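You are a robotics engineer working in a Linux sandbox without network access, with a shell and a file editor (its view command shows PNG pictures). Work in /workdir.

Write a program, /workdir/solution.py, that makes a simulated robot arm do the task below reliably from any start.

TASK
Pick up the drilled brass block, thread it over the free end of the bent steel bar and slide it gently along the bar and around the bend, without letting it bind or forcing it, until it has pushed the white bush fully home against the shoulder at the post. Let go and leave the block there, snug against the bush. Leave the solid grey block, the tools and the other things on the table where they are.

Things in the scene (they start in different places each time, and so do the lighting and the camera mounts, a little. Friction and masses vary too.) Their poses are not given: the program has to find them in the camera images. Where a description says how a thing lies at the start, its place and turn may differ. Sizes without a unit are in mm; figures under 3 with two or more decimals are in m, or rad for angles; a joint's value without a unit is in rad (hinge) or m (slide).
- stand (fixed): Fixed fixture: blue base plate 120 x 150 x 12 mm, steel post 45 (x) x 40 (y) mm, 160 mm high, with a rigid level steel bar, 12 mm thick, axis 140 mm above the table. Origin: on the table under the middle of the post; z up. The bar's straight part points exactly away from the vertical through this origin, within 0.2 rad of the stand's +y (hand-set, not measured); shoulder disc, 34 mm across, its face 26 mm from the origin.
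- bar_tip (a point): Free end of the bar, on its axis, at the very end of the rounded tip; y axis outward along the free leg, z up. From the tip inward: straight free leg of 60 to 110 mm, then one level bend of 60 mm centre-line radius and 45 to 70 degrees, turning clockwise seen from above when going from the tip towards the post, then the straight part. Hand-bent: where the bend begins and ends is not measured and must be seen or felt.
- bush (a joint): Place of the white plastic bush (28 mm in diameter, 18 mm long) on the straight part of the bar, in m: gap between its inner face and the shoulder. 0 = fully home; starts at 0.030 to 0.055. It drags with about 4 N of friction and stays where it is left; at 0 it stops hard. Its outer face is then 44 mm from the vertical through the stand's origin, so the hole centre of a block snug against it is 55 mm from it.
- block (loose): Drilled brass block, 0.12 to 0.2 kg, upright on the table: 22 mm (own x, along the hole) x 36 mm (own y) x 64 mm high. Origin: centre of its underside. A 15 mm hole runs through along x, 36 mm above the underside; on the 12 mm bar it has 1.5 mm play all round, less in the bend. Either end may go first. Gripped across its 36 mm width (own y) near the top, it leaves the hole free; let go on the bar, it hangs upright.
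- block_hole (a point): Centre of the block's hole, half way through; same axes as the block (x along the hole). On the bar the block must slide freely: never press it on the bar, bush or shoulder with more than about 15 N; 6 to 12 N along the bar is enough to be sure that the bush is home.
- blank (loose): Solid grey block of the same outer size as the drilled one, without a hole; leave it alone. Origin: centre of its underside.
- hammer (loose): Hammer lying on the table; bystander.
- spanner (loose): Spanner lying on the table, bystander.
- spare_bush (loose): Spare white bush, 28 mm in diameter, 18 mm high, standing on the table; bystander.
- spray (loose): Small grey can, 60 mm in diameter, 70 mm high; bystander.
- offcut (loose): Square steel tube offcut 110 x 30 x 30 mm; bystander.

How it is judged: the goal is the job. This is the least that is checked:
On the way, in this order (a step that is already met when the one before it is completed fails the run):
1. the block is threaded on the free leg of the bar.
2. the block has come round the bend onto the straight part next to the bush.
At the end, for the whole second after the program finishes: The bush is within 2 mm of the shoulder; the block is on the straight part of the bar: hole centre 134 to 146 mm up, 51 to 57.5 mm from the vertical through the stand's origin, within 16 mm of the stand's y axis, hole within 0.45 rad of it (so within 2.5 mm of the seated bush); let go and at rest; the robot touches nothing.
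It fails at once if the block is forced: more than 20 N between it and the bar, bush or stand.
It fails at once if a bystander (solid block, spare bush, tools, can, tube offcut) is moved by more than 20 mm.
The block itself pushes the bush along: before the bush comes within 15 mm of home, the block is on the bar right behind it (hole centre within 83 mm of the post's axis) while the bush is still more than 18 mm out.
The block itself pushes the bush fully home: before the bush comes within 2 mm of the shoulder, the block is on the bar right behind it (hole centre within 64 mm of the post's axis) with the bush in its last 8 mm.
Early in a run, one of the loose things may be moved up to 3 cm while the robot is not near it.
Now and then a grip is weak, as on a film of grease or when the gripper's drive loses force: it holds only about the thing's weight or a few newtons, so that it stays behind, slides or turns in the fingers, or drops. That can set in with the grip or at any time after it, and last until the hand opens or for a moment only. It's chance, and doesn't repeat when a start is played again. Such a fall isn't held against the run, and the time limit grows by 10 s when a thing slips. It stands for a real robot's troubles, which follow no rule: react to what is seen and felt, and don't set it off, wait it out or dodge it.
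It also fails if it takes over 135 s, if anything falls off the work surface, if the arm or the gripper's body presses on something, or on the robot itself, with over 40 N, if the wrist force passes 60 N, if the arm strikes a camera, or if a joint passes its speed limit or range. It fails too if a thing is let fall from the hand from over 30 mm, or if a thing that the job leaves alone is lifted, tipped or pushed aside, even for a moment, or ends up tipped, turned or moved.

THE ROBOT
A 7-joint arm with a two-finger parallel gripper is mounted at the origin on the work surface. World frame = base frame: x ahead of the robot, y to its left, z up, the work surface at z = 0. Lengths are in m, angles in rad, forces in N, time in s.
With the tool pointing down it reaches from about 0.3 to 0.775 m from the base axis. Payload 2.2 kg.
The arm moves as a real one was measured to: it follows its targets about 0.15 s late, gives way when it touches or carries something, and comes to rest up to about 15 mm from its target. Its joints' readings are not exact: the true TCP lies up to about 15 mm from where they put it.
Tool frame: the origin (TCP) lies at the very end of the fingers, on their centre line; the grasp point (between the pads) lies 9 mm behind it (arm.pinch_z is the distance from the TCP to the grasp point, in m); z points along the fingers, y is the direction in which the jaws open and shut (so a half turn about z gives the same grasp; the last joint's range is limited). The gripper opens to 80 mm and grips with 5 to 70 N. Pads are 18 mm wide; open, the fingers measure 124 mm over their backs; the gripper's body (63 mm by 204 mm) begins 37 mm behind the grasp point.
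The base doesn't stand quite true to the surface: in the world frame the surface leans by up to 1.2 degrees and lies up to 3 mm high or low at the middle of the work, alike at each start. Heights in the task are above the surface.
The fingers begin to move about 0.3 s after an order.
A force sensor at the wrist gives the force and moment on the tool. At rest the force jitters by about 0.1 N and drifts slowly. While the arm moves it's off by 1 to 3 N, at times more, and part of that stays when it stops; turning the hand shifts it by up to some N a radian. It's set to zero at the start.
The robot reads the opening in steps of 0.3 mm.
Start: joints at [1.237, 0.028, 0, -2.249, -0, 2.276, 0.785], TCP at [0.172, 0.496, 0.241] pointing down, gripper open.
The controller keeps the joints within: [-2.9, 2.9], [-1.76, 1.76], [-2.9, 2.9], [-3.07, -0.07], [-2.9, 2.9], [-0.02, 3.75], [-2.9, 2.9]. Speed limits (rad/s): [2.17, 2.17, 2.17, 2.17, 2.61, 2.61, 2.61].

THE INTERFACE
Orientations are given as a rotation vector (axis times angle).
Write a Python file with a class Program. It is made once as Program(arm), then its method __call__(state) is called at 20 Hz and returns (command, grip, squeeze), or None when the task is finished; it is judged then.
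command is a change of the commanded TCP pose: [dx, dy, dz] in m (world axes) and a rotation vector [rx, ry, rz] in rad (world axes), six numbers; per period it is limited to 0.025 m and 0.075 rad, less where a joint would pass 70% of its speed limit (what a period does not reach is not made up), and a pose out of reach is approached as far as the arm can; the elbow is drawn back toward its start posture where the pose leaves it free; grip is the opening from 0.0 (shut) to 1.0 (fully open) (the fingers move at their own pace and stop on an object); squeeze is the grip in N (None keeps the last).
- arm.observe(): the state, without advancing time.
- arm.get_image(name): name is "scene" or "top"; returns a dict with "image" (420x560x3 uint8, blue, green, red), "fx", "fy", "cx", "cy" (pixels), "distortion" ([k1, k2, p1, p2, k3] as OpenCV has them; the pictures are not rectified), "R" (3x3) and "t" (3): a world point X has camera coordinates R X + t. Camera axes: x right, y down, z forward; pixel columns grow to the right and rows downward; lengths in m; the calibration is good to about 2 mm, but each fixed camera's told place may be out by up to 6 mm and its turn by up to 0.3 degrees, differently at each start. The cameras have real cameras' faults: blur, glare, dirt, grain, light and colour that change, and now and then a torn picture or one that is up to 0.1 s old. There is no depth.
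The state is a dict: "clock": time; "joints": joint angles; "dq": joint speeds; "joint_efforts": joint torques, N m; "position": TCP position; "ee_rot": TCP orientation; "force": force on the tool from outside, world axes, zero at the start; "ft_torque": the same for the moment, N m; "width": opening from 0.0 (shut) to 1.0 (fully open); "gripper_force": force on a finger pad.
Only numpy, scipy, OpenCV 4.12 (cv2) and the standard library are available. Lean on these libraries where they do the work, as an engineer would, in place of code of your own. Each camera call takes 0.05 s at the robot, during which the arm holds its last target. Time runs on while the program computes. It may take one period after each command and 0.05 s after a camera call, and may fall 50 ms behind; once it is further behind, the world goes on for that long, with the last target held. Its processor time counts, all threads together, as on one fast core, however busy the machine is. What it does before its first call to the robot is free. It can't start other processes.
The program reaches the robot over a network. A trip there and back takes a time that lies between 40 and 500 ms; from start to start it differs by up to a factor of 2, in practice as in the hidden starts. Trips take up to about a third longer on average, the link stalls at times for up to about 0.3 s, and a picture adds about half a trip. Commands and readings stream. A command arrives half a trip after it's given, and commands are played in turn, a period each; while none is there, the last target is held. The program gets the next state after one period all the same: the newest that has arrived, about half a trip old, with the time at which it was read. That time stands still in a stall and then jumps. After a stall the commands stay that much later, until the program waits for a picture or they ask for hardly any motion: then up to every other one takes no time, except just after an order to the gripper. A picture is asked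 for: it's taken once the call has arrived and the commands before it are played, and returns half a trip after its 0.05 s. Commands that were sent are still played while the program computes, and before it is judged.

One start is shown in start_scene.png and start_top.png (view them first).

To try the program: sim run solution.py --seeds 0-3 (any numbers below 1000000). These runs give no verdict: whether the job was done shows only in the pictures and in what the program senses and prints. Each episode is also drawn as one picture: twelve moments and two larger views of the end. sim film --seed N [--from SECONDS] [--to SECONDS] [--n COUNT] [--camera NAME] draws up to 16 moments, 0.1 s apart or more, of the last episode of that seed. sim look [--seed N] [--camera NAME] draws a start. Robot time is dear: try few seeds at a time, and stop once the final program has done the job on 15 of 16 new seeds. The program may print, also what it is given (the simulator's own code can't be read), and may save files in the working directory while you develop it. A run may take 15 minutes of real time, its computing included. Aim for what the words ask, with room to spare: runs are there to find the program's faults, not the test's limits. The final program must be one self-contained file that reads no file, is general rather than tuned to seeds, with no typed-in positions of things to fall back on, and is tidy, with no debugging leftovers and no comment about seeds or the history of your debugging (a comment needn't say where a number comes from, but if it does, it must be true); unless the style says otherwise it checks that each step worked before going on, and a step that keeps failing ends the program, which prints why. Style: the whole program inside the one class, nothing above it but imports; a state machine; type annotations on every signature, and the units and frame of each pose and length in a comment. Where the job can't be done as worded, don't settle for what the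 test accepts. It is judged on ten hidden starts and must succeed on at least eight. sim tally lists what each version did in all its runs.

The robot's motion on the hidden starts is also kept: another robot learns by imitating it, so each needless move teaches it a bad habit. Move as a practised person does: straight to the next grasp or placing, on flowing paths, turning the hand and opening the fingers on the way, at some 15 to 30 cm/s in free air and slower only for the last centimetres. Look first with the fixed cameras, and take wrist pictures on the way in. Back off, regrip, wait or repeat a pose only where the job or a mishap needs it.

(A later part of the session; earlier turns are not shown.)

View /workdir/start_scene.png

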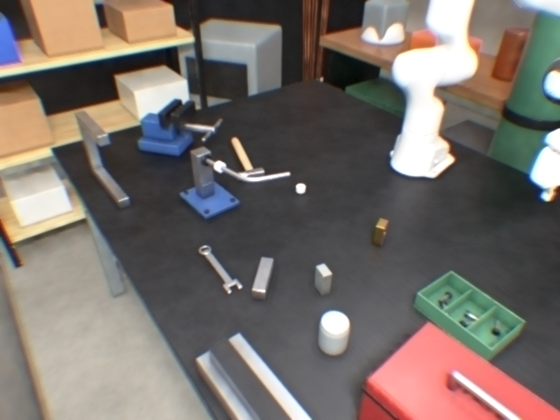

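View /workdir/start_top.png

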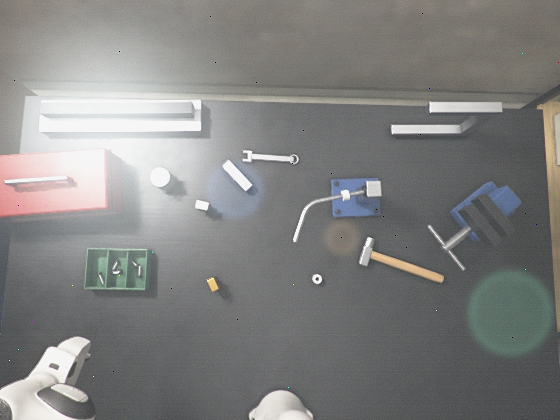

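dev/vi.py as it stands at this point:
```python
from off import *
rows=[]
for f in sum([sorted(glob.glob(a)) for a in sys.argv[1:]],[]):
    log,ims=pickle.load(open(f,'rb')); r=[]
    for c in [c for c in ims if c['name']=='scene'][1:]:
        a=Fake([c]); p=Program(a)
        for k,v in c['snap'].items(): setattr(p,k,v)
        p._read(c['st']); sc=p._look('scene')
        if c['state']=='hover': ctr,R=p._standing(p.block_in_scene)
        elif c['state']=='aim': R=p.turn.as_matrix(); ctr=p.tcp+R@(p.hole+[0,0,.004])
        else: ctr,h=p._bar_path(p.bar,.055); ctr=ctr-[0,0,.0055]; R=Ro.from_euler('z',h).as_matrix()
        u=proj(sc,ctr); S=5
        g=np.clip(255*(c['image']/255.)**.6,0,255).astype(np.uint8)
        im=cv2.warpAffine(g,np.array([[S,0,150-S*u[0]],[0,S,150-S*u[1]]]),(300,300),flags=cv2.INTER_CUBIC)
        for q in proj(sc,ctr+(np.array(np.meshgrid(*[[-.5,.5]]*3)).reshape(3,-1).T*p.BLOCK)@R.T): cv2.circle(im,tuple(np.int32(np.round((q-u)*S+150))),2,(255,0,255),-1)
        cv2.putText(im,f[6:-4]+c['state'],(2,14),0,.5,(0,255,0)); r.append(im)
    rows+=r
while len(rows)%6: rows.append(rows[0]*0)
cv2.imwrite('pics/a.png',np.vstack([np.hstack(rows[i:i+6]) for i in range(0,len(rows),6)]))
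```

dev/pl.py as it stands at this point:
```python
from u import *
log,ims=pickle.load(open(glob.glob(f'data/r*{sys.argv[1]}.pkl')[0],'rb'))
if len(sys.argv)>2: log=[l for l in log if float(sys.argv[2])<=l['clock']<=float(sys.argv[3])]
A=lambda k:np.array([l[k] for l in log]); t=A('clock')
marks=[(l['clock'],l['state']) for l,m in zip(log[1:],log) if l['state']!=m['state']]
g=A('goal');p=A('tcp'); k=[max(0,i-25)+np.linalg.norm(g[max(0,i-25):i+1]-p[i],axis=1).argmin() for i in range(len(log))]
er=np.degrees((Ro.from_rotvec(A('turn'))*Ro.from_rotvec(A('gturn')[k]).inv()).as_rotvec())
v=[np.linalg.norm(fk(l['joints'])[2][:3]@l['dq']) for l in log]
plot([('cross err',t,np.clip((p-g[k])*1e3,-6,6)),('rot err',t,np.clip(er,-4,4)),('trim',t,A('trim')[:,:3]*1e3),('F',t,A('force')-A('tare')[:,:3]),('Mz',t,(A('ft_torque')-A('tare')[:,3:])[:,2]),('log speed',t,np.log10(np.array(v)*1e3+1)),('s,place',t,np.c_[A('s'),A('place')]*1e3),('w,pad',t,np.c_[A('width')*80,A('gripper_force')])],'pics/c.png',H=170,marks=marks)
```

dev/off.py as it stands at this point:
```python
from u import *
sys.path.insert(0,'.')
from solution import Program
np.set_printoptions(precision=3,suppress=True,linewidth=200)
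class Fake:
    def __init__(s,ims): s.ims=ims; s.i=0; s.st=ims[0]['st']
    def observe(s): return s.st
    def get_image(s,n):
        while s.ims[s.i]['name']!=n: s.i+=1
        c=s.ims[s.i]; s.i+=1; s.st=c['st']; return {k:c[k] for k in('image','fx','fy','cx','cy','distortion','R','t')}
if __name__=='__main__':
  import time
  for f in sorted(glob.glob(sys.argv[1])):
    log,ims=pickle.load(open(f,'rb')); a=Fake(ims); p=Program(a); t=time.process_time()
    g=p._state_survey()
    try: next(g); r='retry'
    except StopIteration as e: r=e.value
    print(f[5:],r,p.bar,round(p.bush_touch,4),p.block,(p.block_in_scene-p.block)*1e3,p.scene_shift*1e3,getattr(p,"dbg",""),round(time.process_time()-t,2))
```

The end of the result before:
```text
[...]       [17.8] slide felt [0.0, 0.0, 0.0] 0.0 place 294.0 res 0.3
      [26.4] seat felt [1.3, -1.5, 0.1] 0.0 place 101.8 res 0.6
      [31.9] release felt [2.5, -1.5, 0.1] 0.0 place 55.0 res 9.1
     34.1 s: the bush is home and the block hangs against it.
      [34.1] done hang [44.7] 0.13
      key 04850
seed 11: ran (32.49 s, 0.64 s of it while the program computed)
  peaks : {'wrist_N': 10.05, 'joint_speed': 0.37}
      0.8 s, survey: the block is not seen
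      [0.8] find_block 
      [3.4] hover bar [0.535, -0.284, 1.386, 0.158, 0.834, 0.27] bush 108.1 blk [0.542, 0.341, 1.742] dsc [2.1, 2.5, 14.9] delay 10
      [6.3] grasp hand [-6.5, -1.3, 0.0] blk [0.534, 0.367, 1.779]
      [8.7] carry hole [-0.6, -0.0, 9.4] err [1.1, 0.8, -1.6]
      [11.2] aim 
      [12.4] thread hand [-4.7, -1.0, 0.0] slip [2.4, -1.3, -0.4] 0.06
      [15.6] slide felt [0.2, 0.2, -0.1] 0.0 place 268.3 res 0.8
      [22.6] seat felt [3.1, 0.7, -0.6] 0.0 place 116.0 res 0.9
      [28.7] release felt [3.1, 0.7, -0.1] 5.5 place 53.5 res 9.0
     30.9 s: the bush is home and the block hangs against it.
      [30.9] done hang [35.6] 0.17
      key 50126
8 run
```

```bash
cd /workdir; python3 dev/vi.py 'data/rb_*'; python3 dev/pl.py 30419; cat > /tmp/t.py <<'E'
import sys; sys.path.insert(0,'dev')
from off import *
log,ims=pickle.load(open('data/rb_50126.pkl','rb'))
cv2.imwrite('pics/b.png',np.vstack([np.hstack([c['image'] for c in ims[:2]]),np.hstack([c['image'] for c in ims[2:4]])]))
p=Program(Fake(ims)); o=p._fit_block
def w(*a,**k):
    r=o(*a,**k); print(r); return r
p._fit_block=w
try: next(p._state_survey())
except StopIteration: pass
for k in('00115','04850'):
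    log,ims=pickle.load(open(f'data/rb_{k}.pkl','rb')); i=[l['state'] for l in log].index('carry')
    for l in log[i-4:i+26:2]: print(round(l['clock'],2),l['state'],round(l['tcp'][2],4),round(l['width']*80,1),round(l['gripper_force'],1),l['force'].round(1))
E
python3 /tmp/t.py
```

View /workdir/pics/a.png

View /workdir/pics/b.png

View /workdir/pics/c.png

```text
(array([0.542, 0.341, 1.743]), np.float64(0.0327077452227244))
(array([0.544, 0.344, 1.749]), np.float64(0.3413253154454131))
  0.8 s, survey: the block is not seen
7.46 grasp 0.0493 44.5 0.0 [-0.3  0.5  0.1]
7.58 grasp 0.0497 35.6 49.9 [-0.   0.7 -0.9]
7.71 carry 0.0497 35.6 49.9 [-0.3  1.  -0.2]
7.81 carry 0.0499 35.6 5.4 [ 0.1  0.8 -0.2]
7.88 carry 0.0499 35.6 4.3 [ 0.1  0.6 -0.1]
7.99 carry 0.0498 35.6 4.2 [ 0.1  0.6 -0.2]
8.08 carry 0.0498 35.6 4.2 [-0.   0.3 -0.3]
8.2 carry 0.05 35.6 4.2 [-0.1  0.1 -0.2]
8.3 carry 0.0501 35.6 4.2 [ 0.1  0.4 -0.5]
8.39 carry 0.0506 35.6 4.2 [-0.2  0.4 -0.9]
8.48 carry 0.053 35.6 4.2 [-0.3  0.6 -1.7]
8.61 carry 0.0636 35.6 4.2 [ 0.1  0.9 -0.8]
8.7 hover 0.079 23.2 0.0 [ 0.4  1.2 -1.3]
8.8 hover 0.101 4.8 0.0 [-0.1  3.1  0.1]
8.91 hover 0.1225 0.6 0.0 [1.9 2.3 1.1]
6.67 grasp 0.0503 38.2 0.1 [ 0.2 -0.3 -0.1]
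6.77 grasp 0.0503 35.6 50.0 [0.1 0.2 0.5]
6.86 carry 0.0502 35.6 50.0 [-0.1  0.5  2.9]
6.94 carry 0.0501 35.6 9.5 [0.4 0.4 0.8]
7.06 carry 0.0495 35.6 7.3 [ 0.5 -0.2  0.6]
7.17 carry 0.0489 35.6 7.3 [0.  0.1 0.2]
7.27 carry 0.0487 35.6 7.3 [ 0.1 -0.3  0.6]
7.37 carry 0.0486 35.6 7.3 [ 0.2 -0.2  0.4]
7.45 carry 0.0488 35.6 7.3 [-0.1  0.2 -1.1]
7.57 carry 0.0525 35.6 7.3 [-0.5 -0.2 -1.8]
7.66 carry 0.0618 35.6 7.3 [ 0.4 -0.8 -2.2]
7.77 hover 0.0822 20.0 0.0 [ 0.1 -0.1 -0.9]
7.84 hover 0.1012 6.0 0.0 [1.3 0.6 0.3]
7.97 hover 0.1319 0.3 0.0 [0.3 0.1 1.7]
8.06 hover 0.1458 0.3 0.0 [0.4 0.7 1.1]
```

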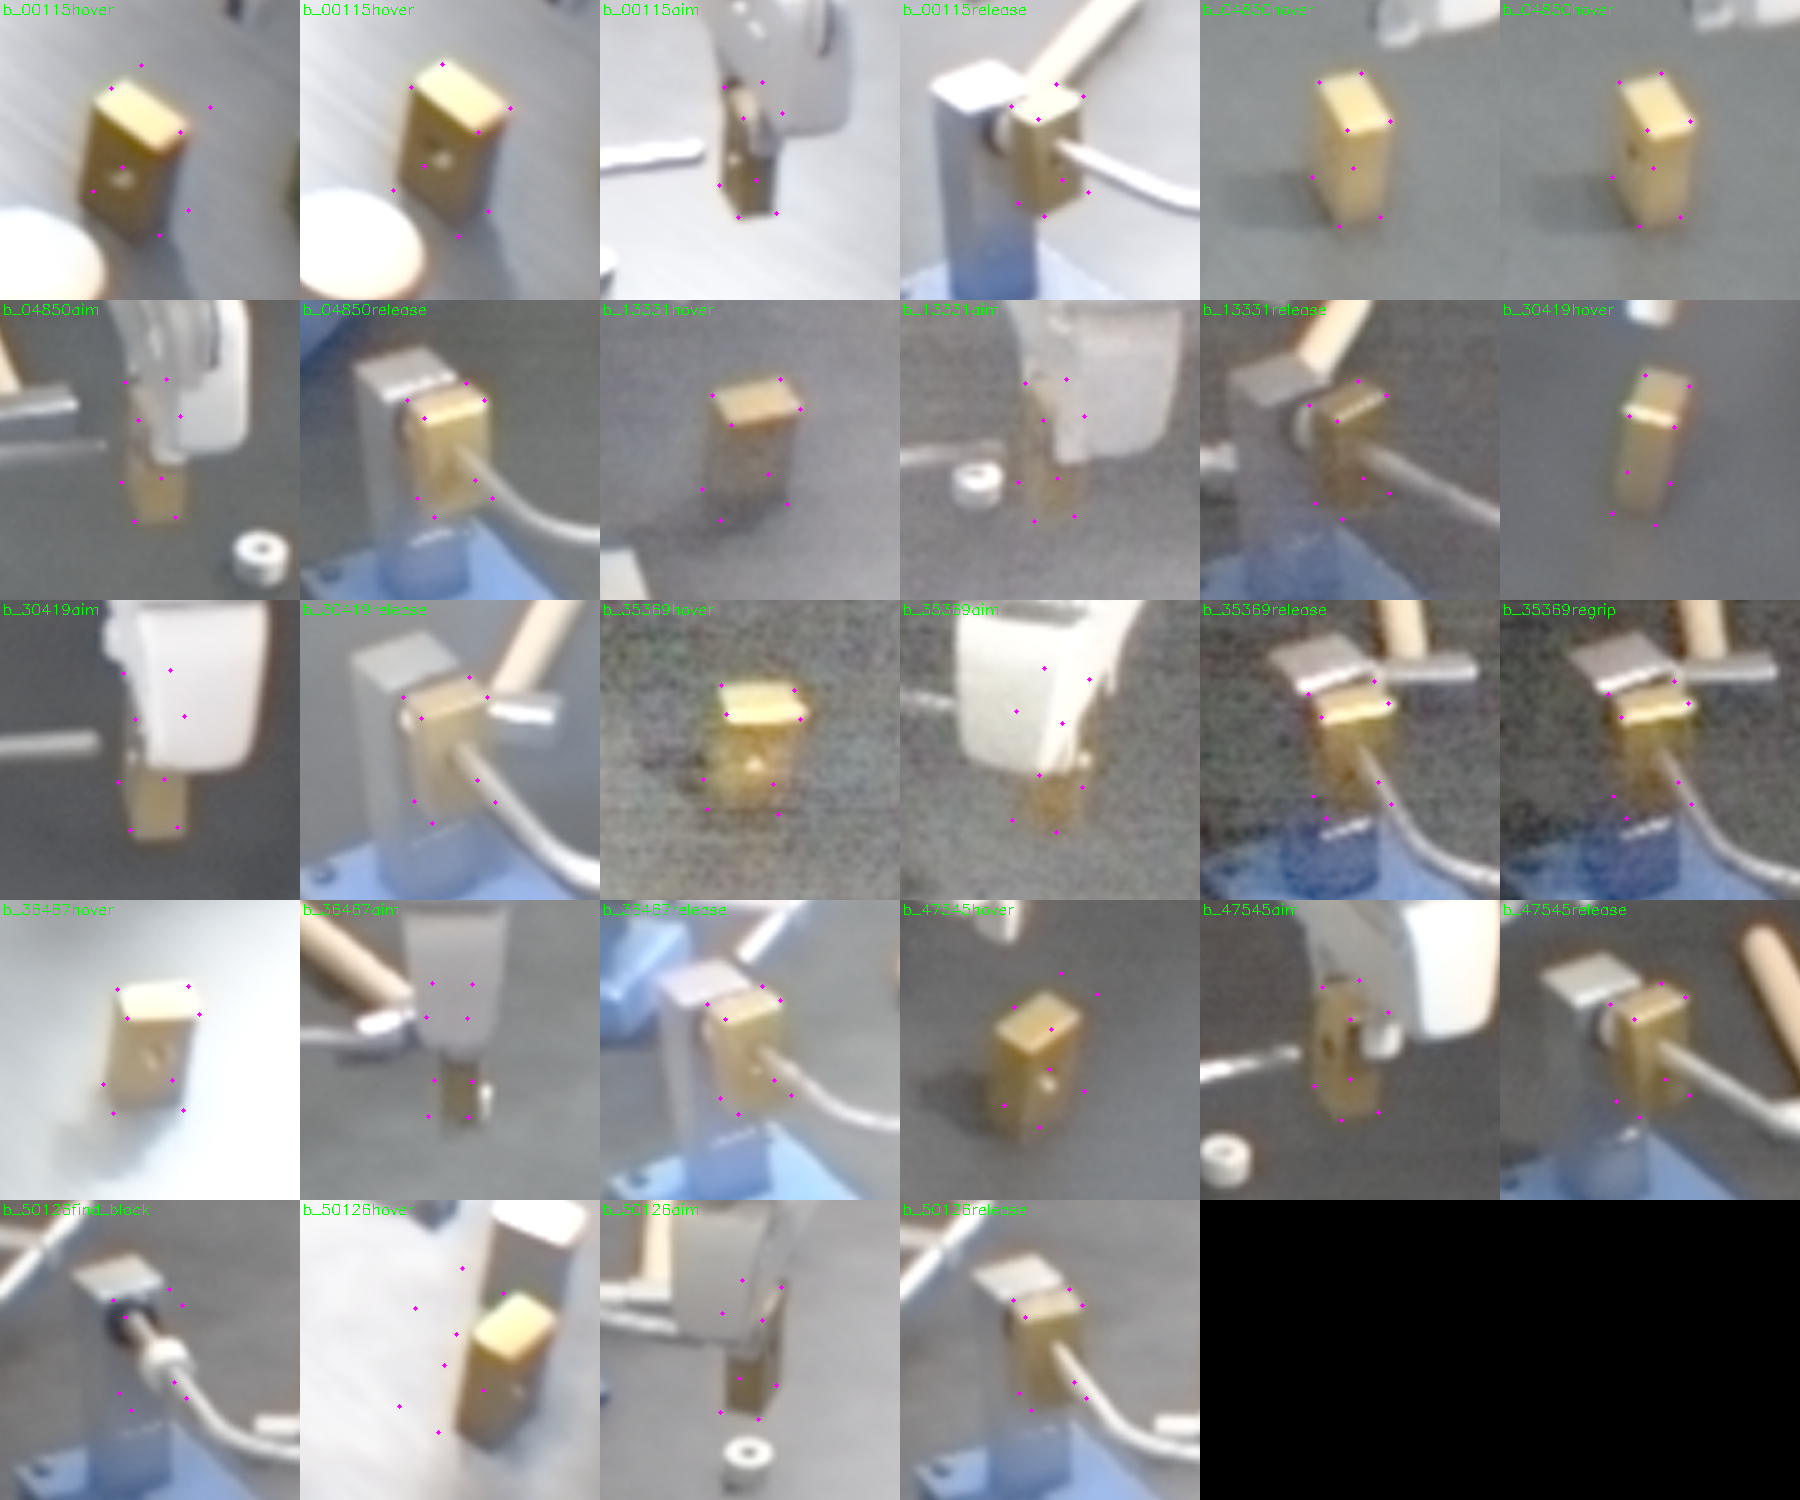

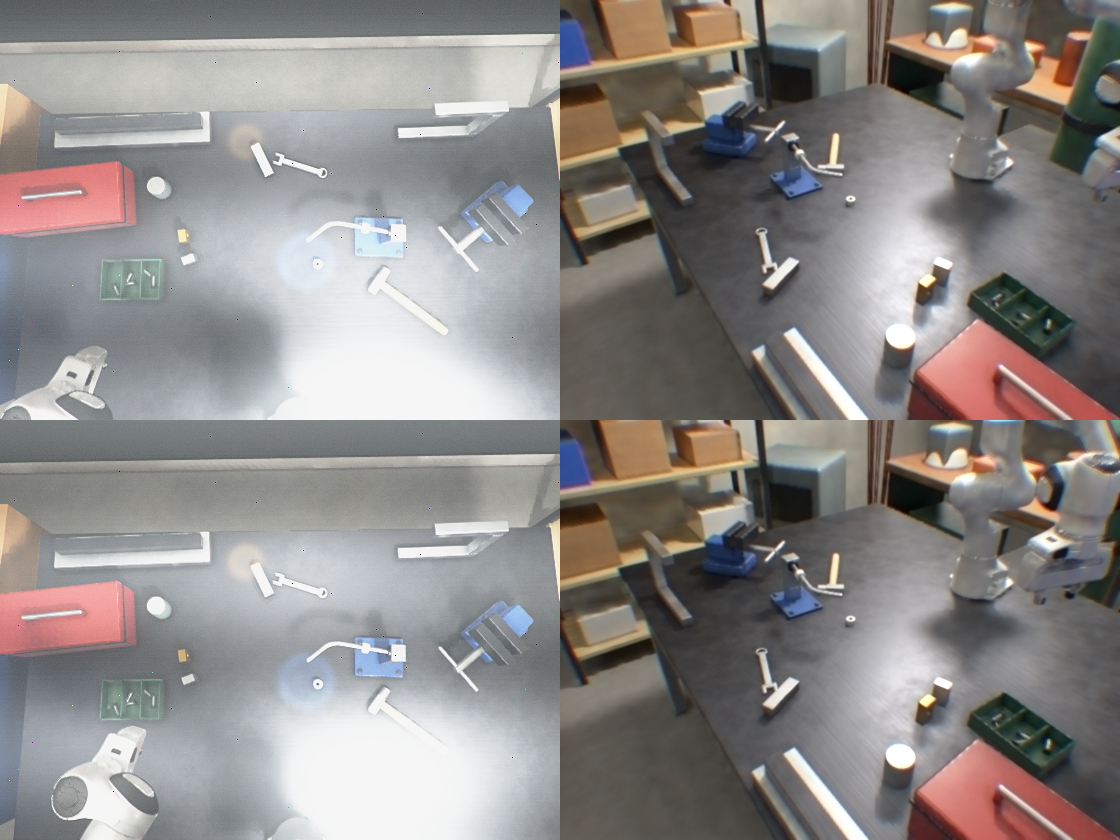

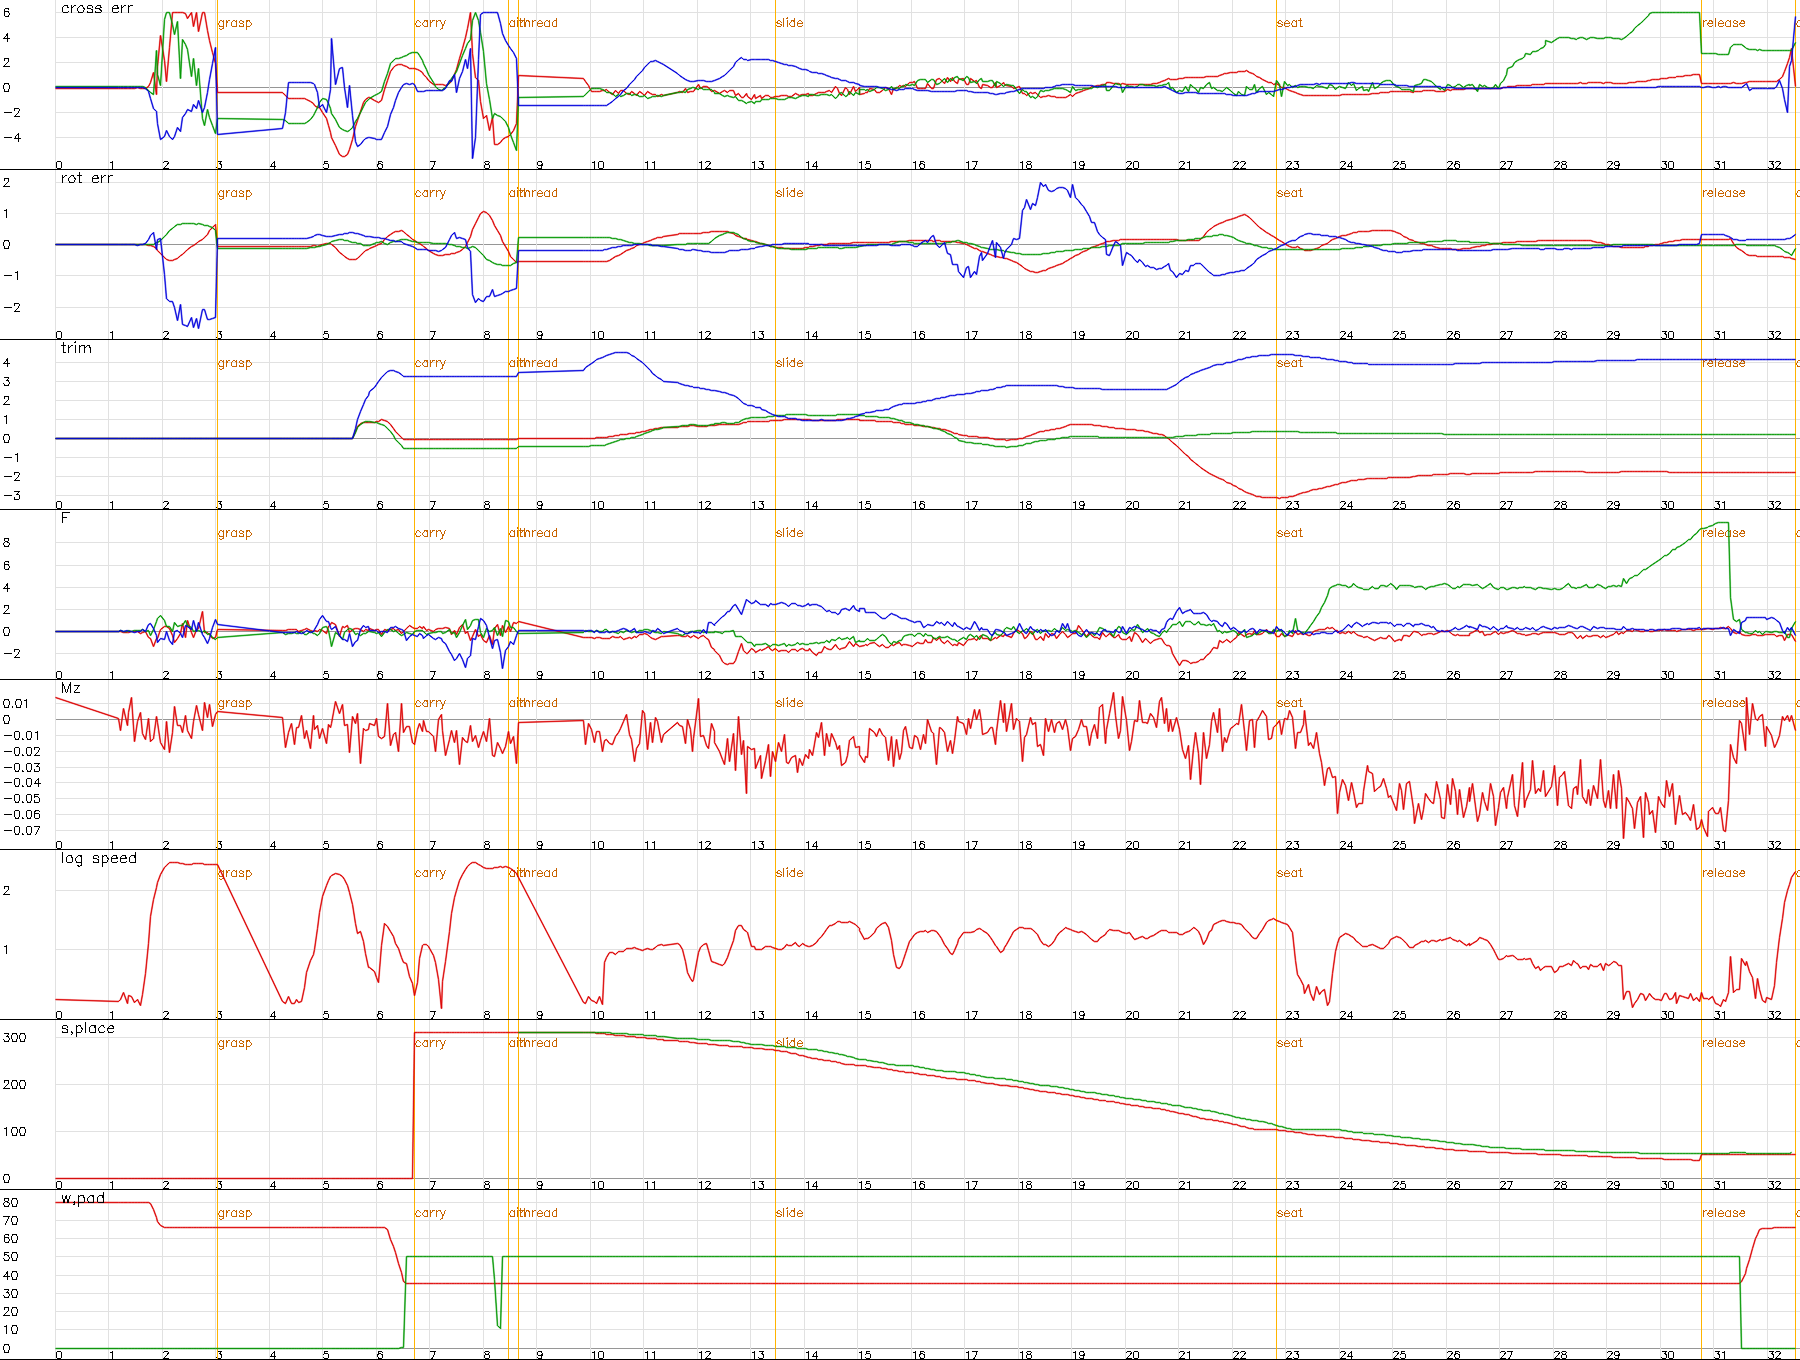

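```bash
cd /workdir; cat > dev/t4.py <<'E'
from off import *
res=[]
for f in sum([sorted(glob.glob(a)) for a in sys.argv[1:]],[]):
    log,ims=pickle.load(open(f,'rb')); a=Fake(ims); p=Program(a)
    try: next(p._state_survey())
    except StopIteration: pass
    for c in [c for c in ims if c['name']=='scene' and c['state'] in('release',)][:1]:
        p.hand_shift=c['snap']['hand_shift']; p.arm=Fake([c]); sc=p._look('scene'); o=[]
        def pose(s):
            point,h=p._bar_path(p.bar,s); return point-.0055*p.up,(p.level*Ro.from_euler('z',h)).as_matrix()
        S=np.arange(.035,.11,.001)
        for mode in range(5):
            L=cv2.GaussianBlur(sc['yellow'] if mode!=1 else sc['brass'],(0,0),1.).clip(0)
            if mode in(2,4): L=np.sqrt(L+3)
            if mode==3: L=L/(cv2.GaussianBlur(sc['grey'],(0,0),2.5)+40)
            sco=[]
            for s in S:
                ctr,R=pose(s); C=p._project(sc,ctr+(np.array(np.meshgrid(*[[-.5,.5]]*3)).reshape(3,-1).T*p.BLOCK)@R.T)
                H=cv2.convexHull(np.float32(C))[:,0]; E=np.roll(H,-1,0)-H; N=E[:,::-1]*[1,-1]
                P=H[:,None]+np.linspace(.1,.9,6)[:,None]*E[:,None]; n=N/np.linalg.norm(N,axis=1,keepdims=True)
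                from scipy.ndimage import map_coordinates as mc
                d=mc(L,(P-2*n[:,None]).T[::-1],order=1)-mc(L,(P+2*n[:,None]).T[::-1],order=1)
                w=np.abs(N[:,0]) if mode==4 else np.linalg.norm(N,axis=1)
                sco.append((np.sign(d)*np.sqrt(np.abs(d))).mean(0)@w/w.sum())
            o.append(S[np.argmax(sco)]*1e3)
        print(f[6:-4],np.round(o),round(np.nanmin([l['place'] for l in log])*1e3,1)); res.append(o)
print(np.mean(res,0),np.std(res,0))
E
python3 dev/t4.py 'data/r[ab]_*'
```

```text
a_13841 [55. 56. 56. 55. 55.] 53.3
a_27748 [59. 61. 59. 59. 58.] 51.5
a_36110 [50. 50. 50. 50. 50.] 53.8
a_50784 [59. 60. 59. 58. 57.] 50.0
b_00115 [54. 54. 54. 52. 54.] 52.8
b_04850 [55. 56. 55. 54. 54.] 54.3
b_13331 [56. 57. 56. 56. 56.] 51.3
b_30419 [51. 52. 51. 51. 52.] 52.8
b_35369 [53. 54. 53. 53. 53.] 51.3
b_36467 [55. 58. 54. 55. 52.] 48.5
b_47545 [56. 57. 56. 56. 55.] 54.8
  0.8 s, survey: the block is not seen
b_50126 [53. 54. 53. 53. 49.] 53.3
[54.667 55.75  54.667 54.333 53.75 ] [2.625 3.031 2.656 2.593 2.586]
```

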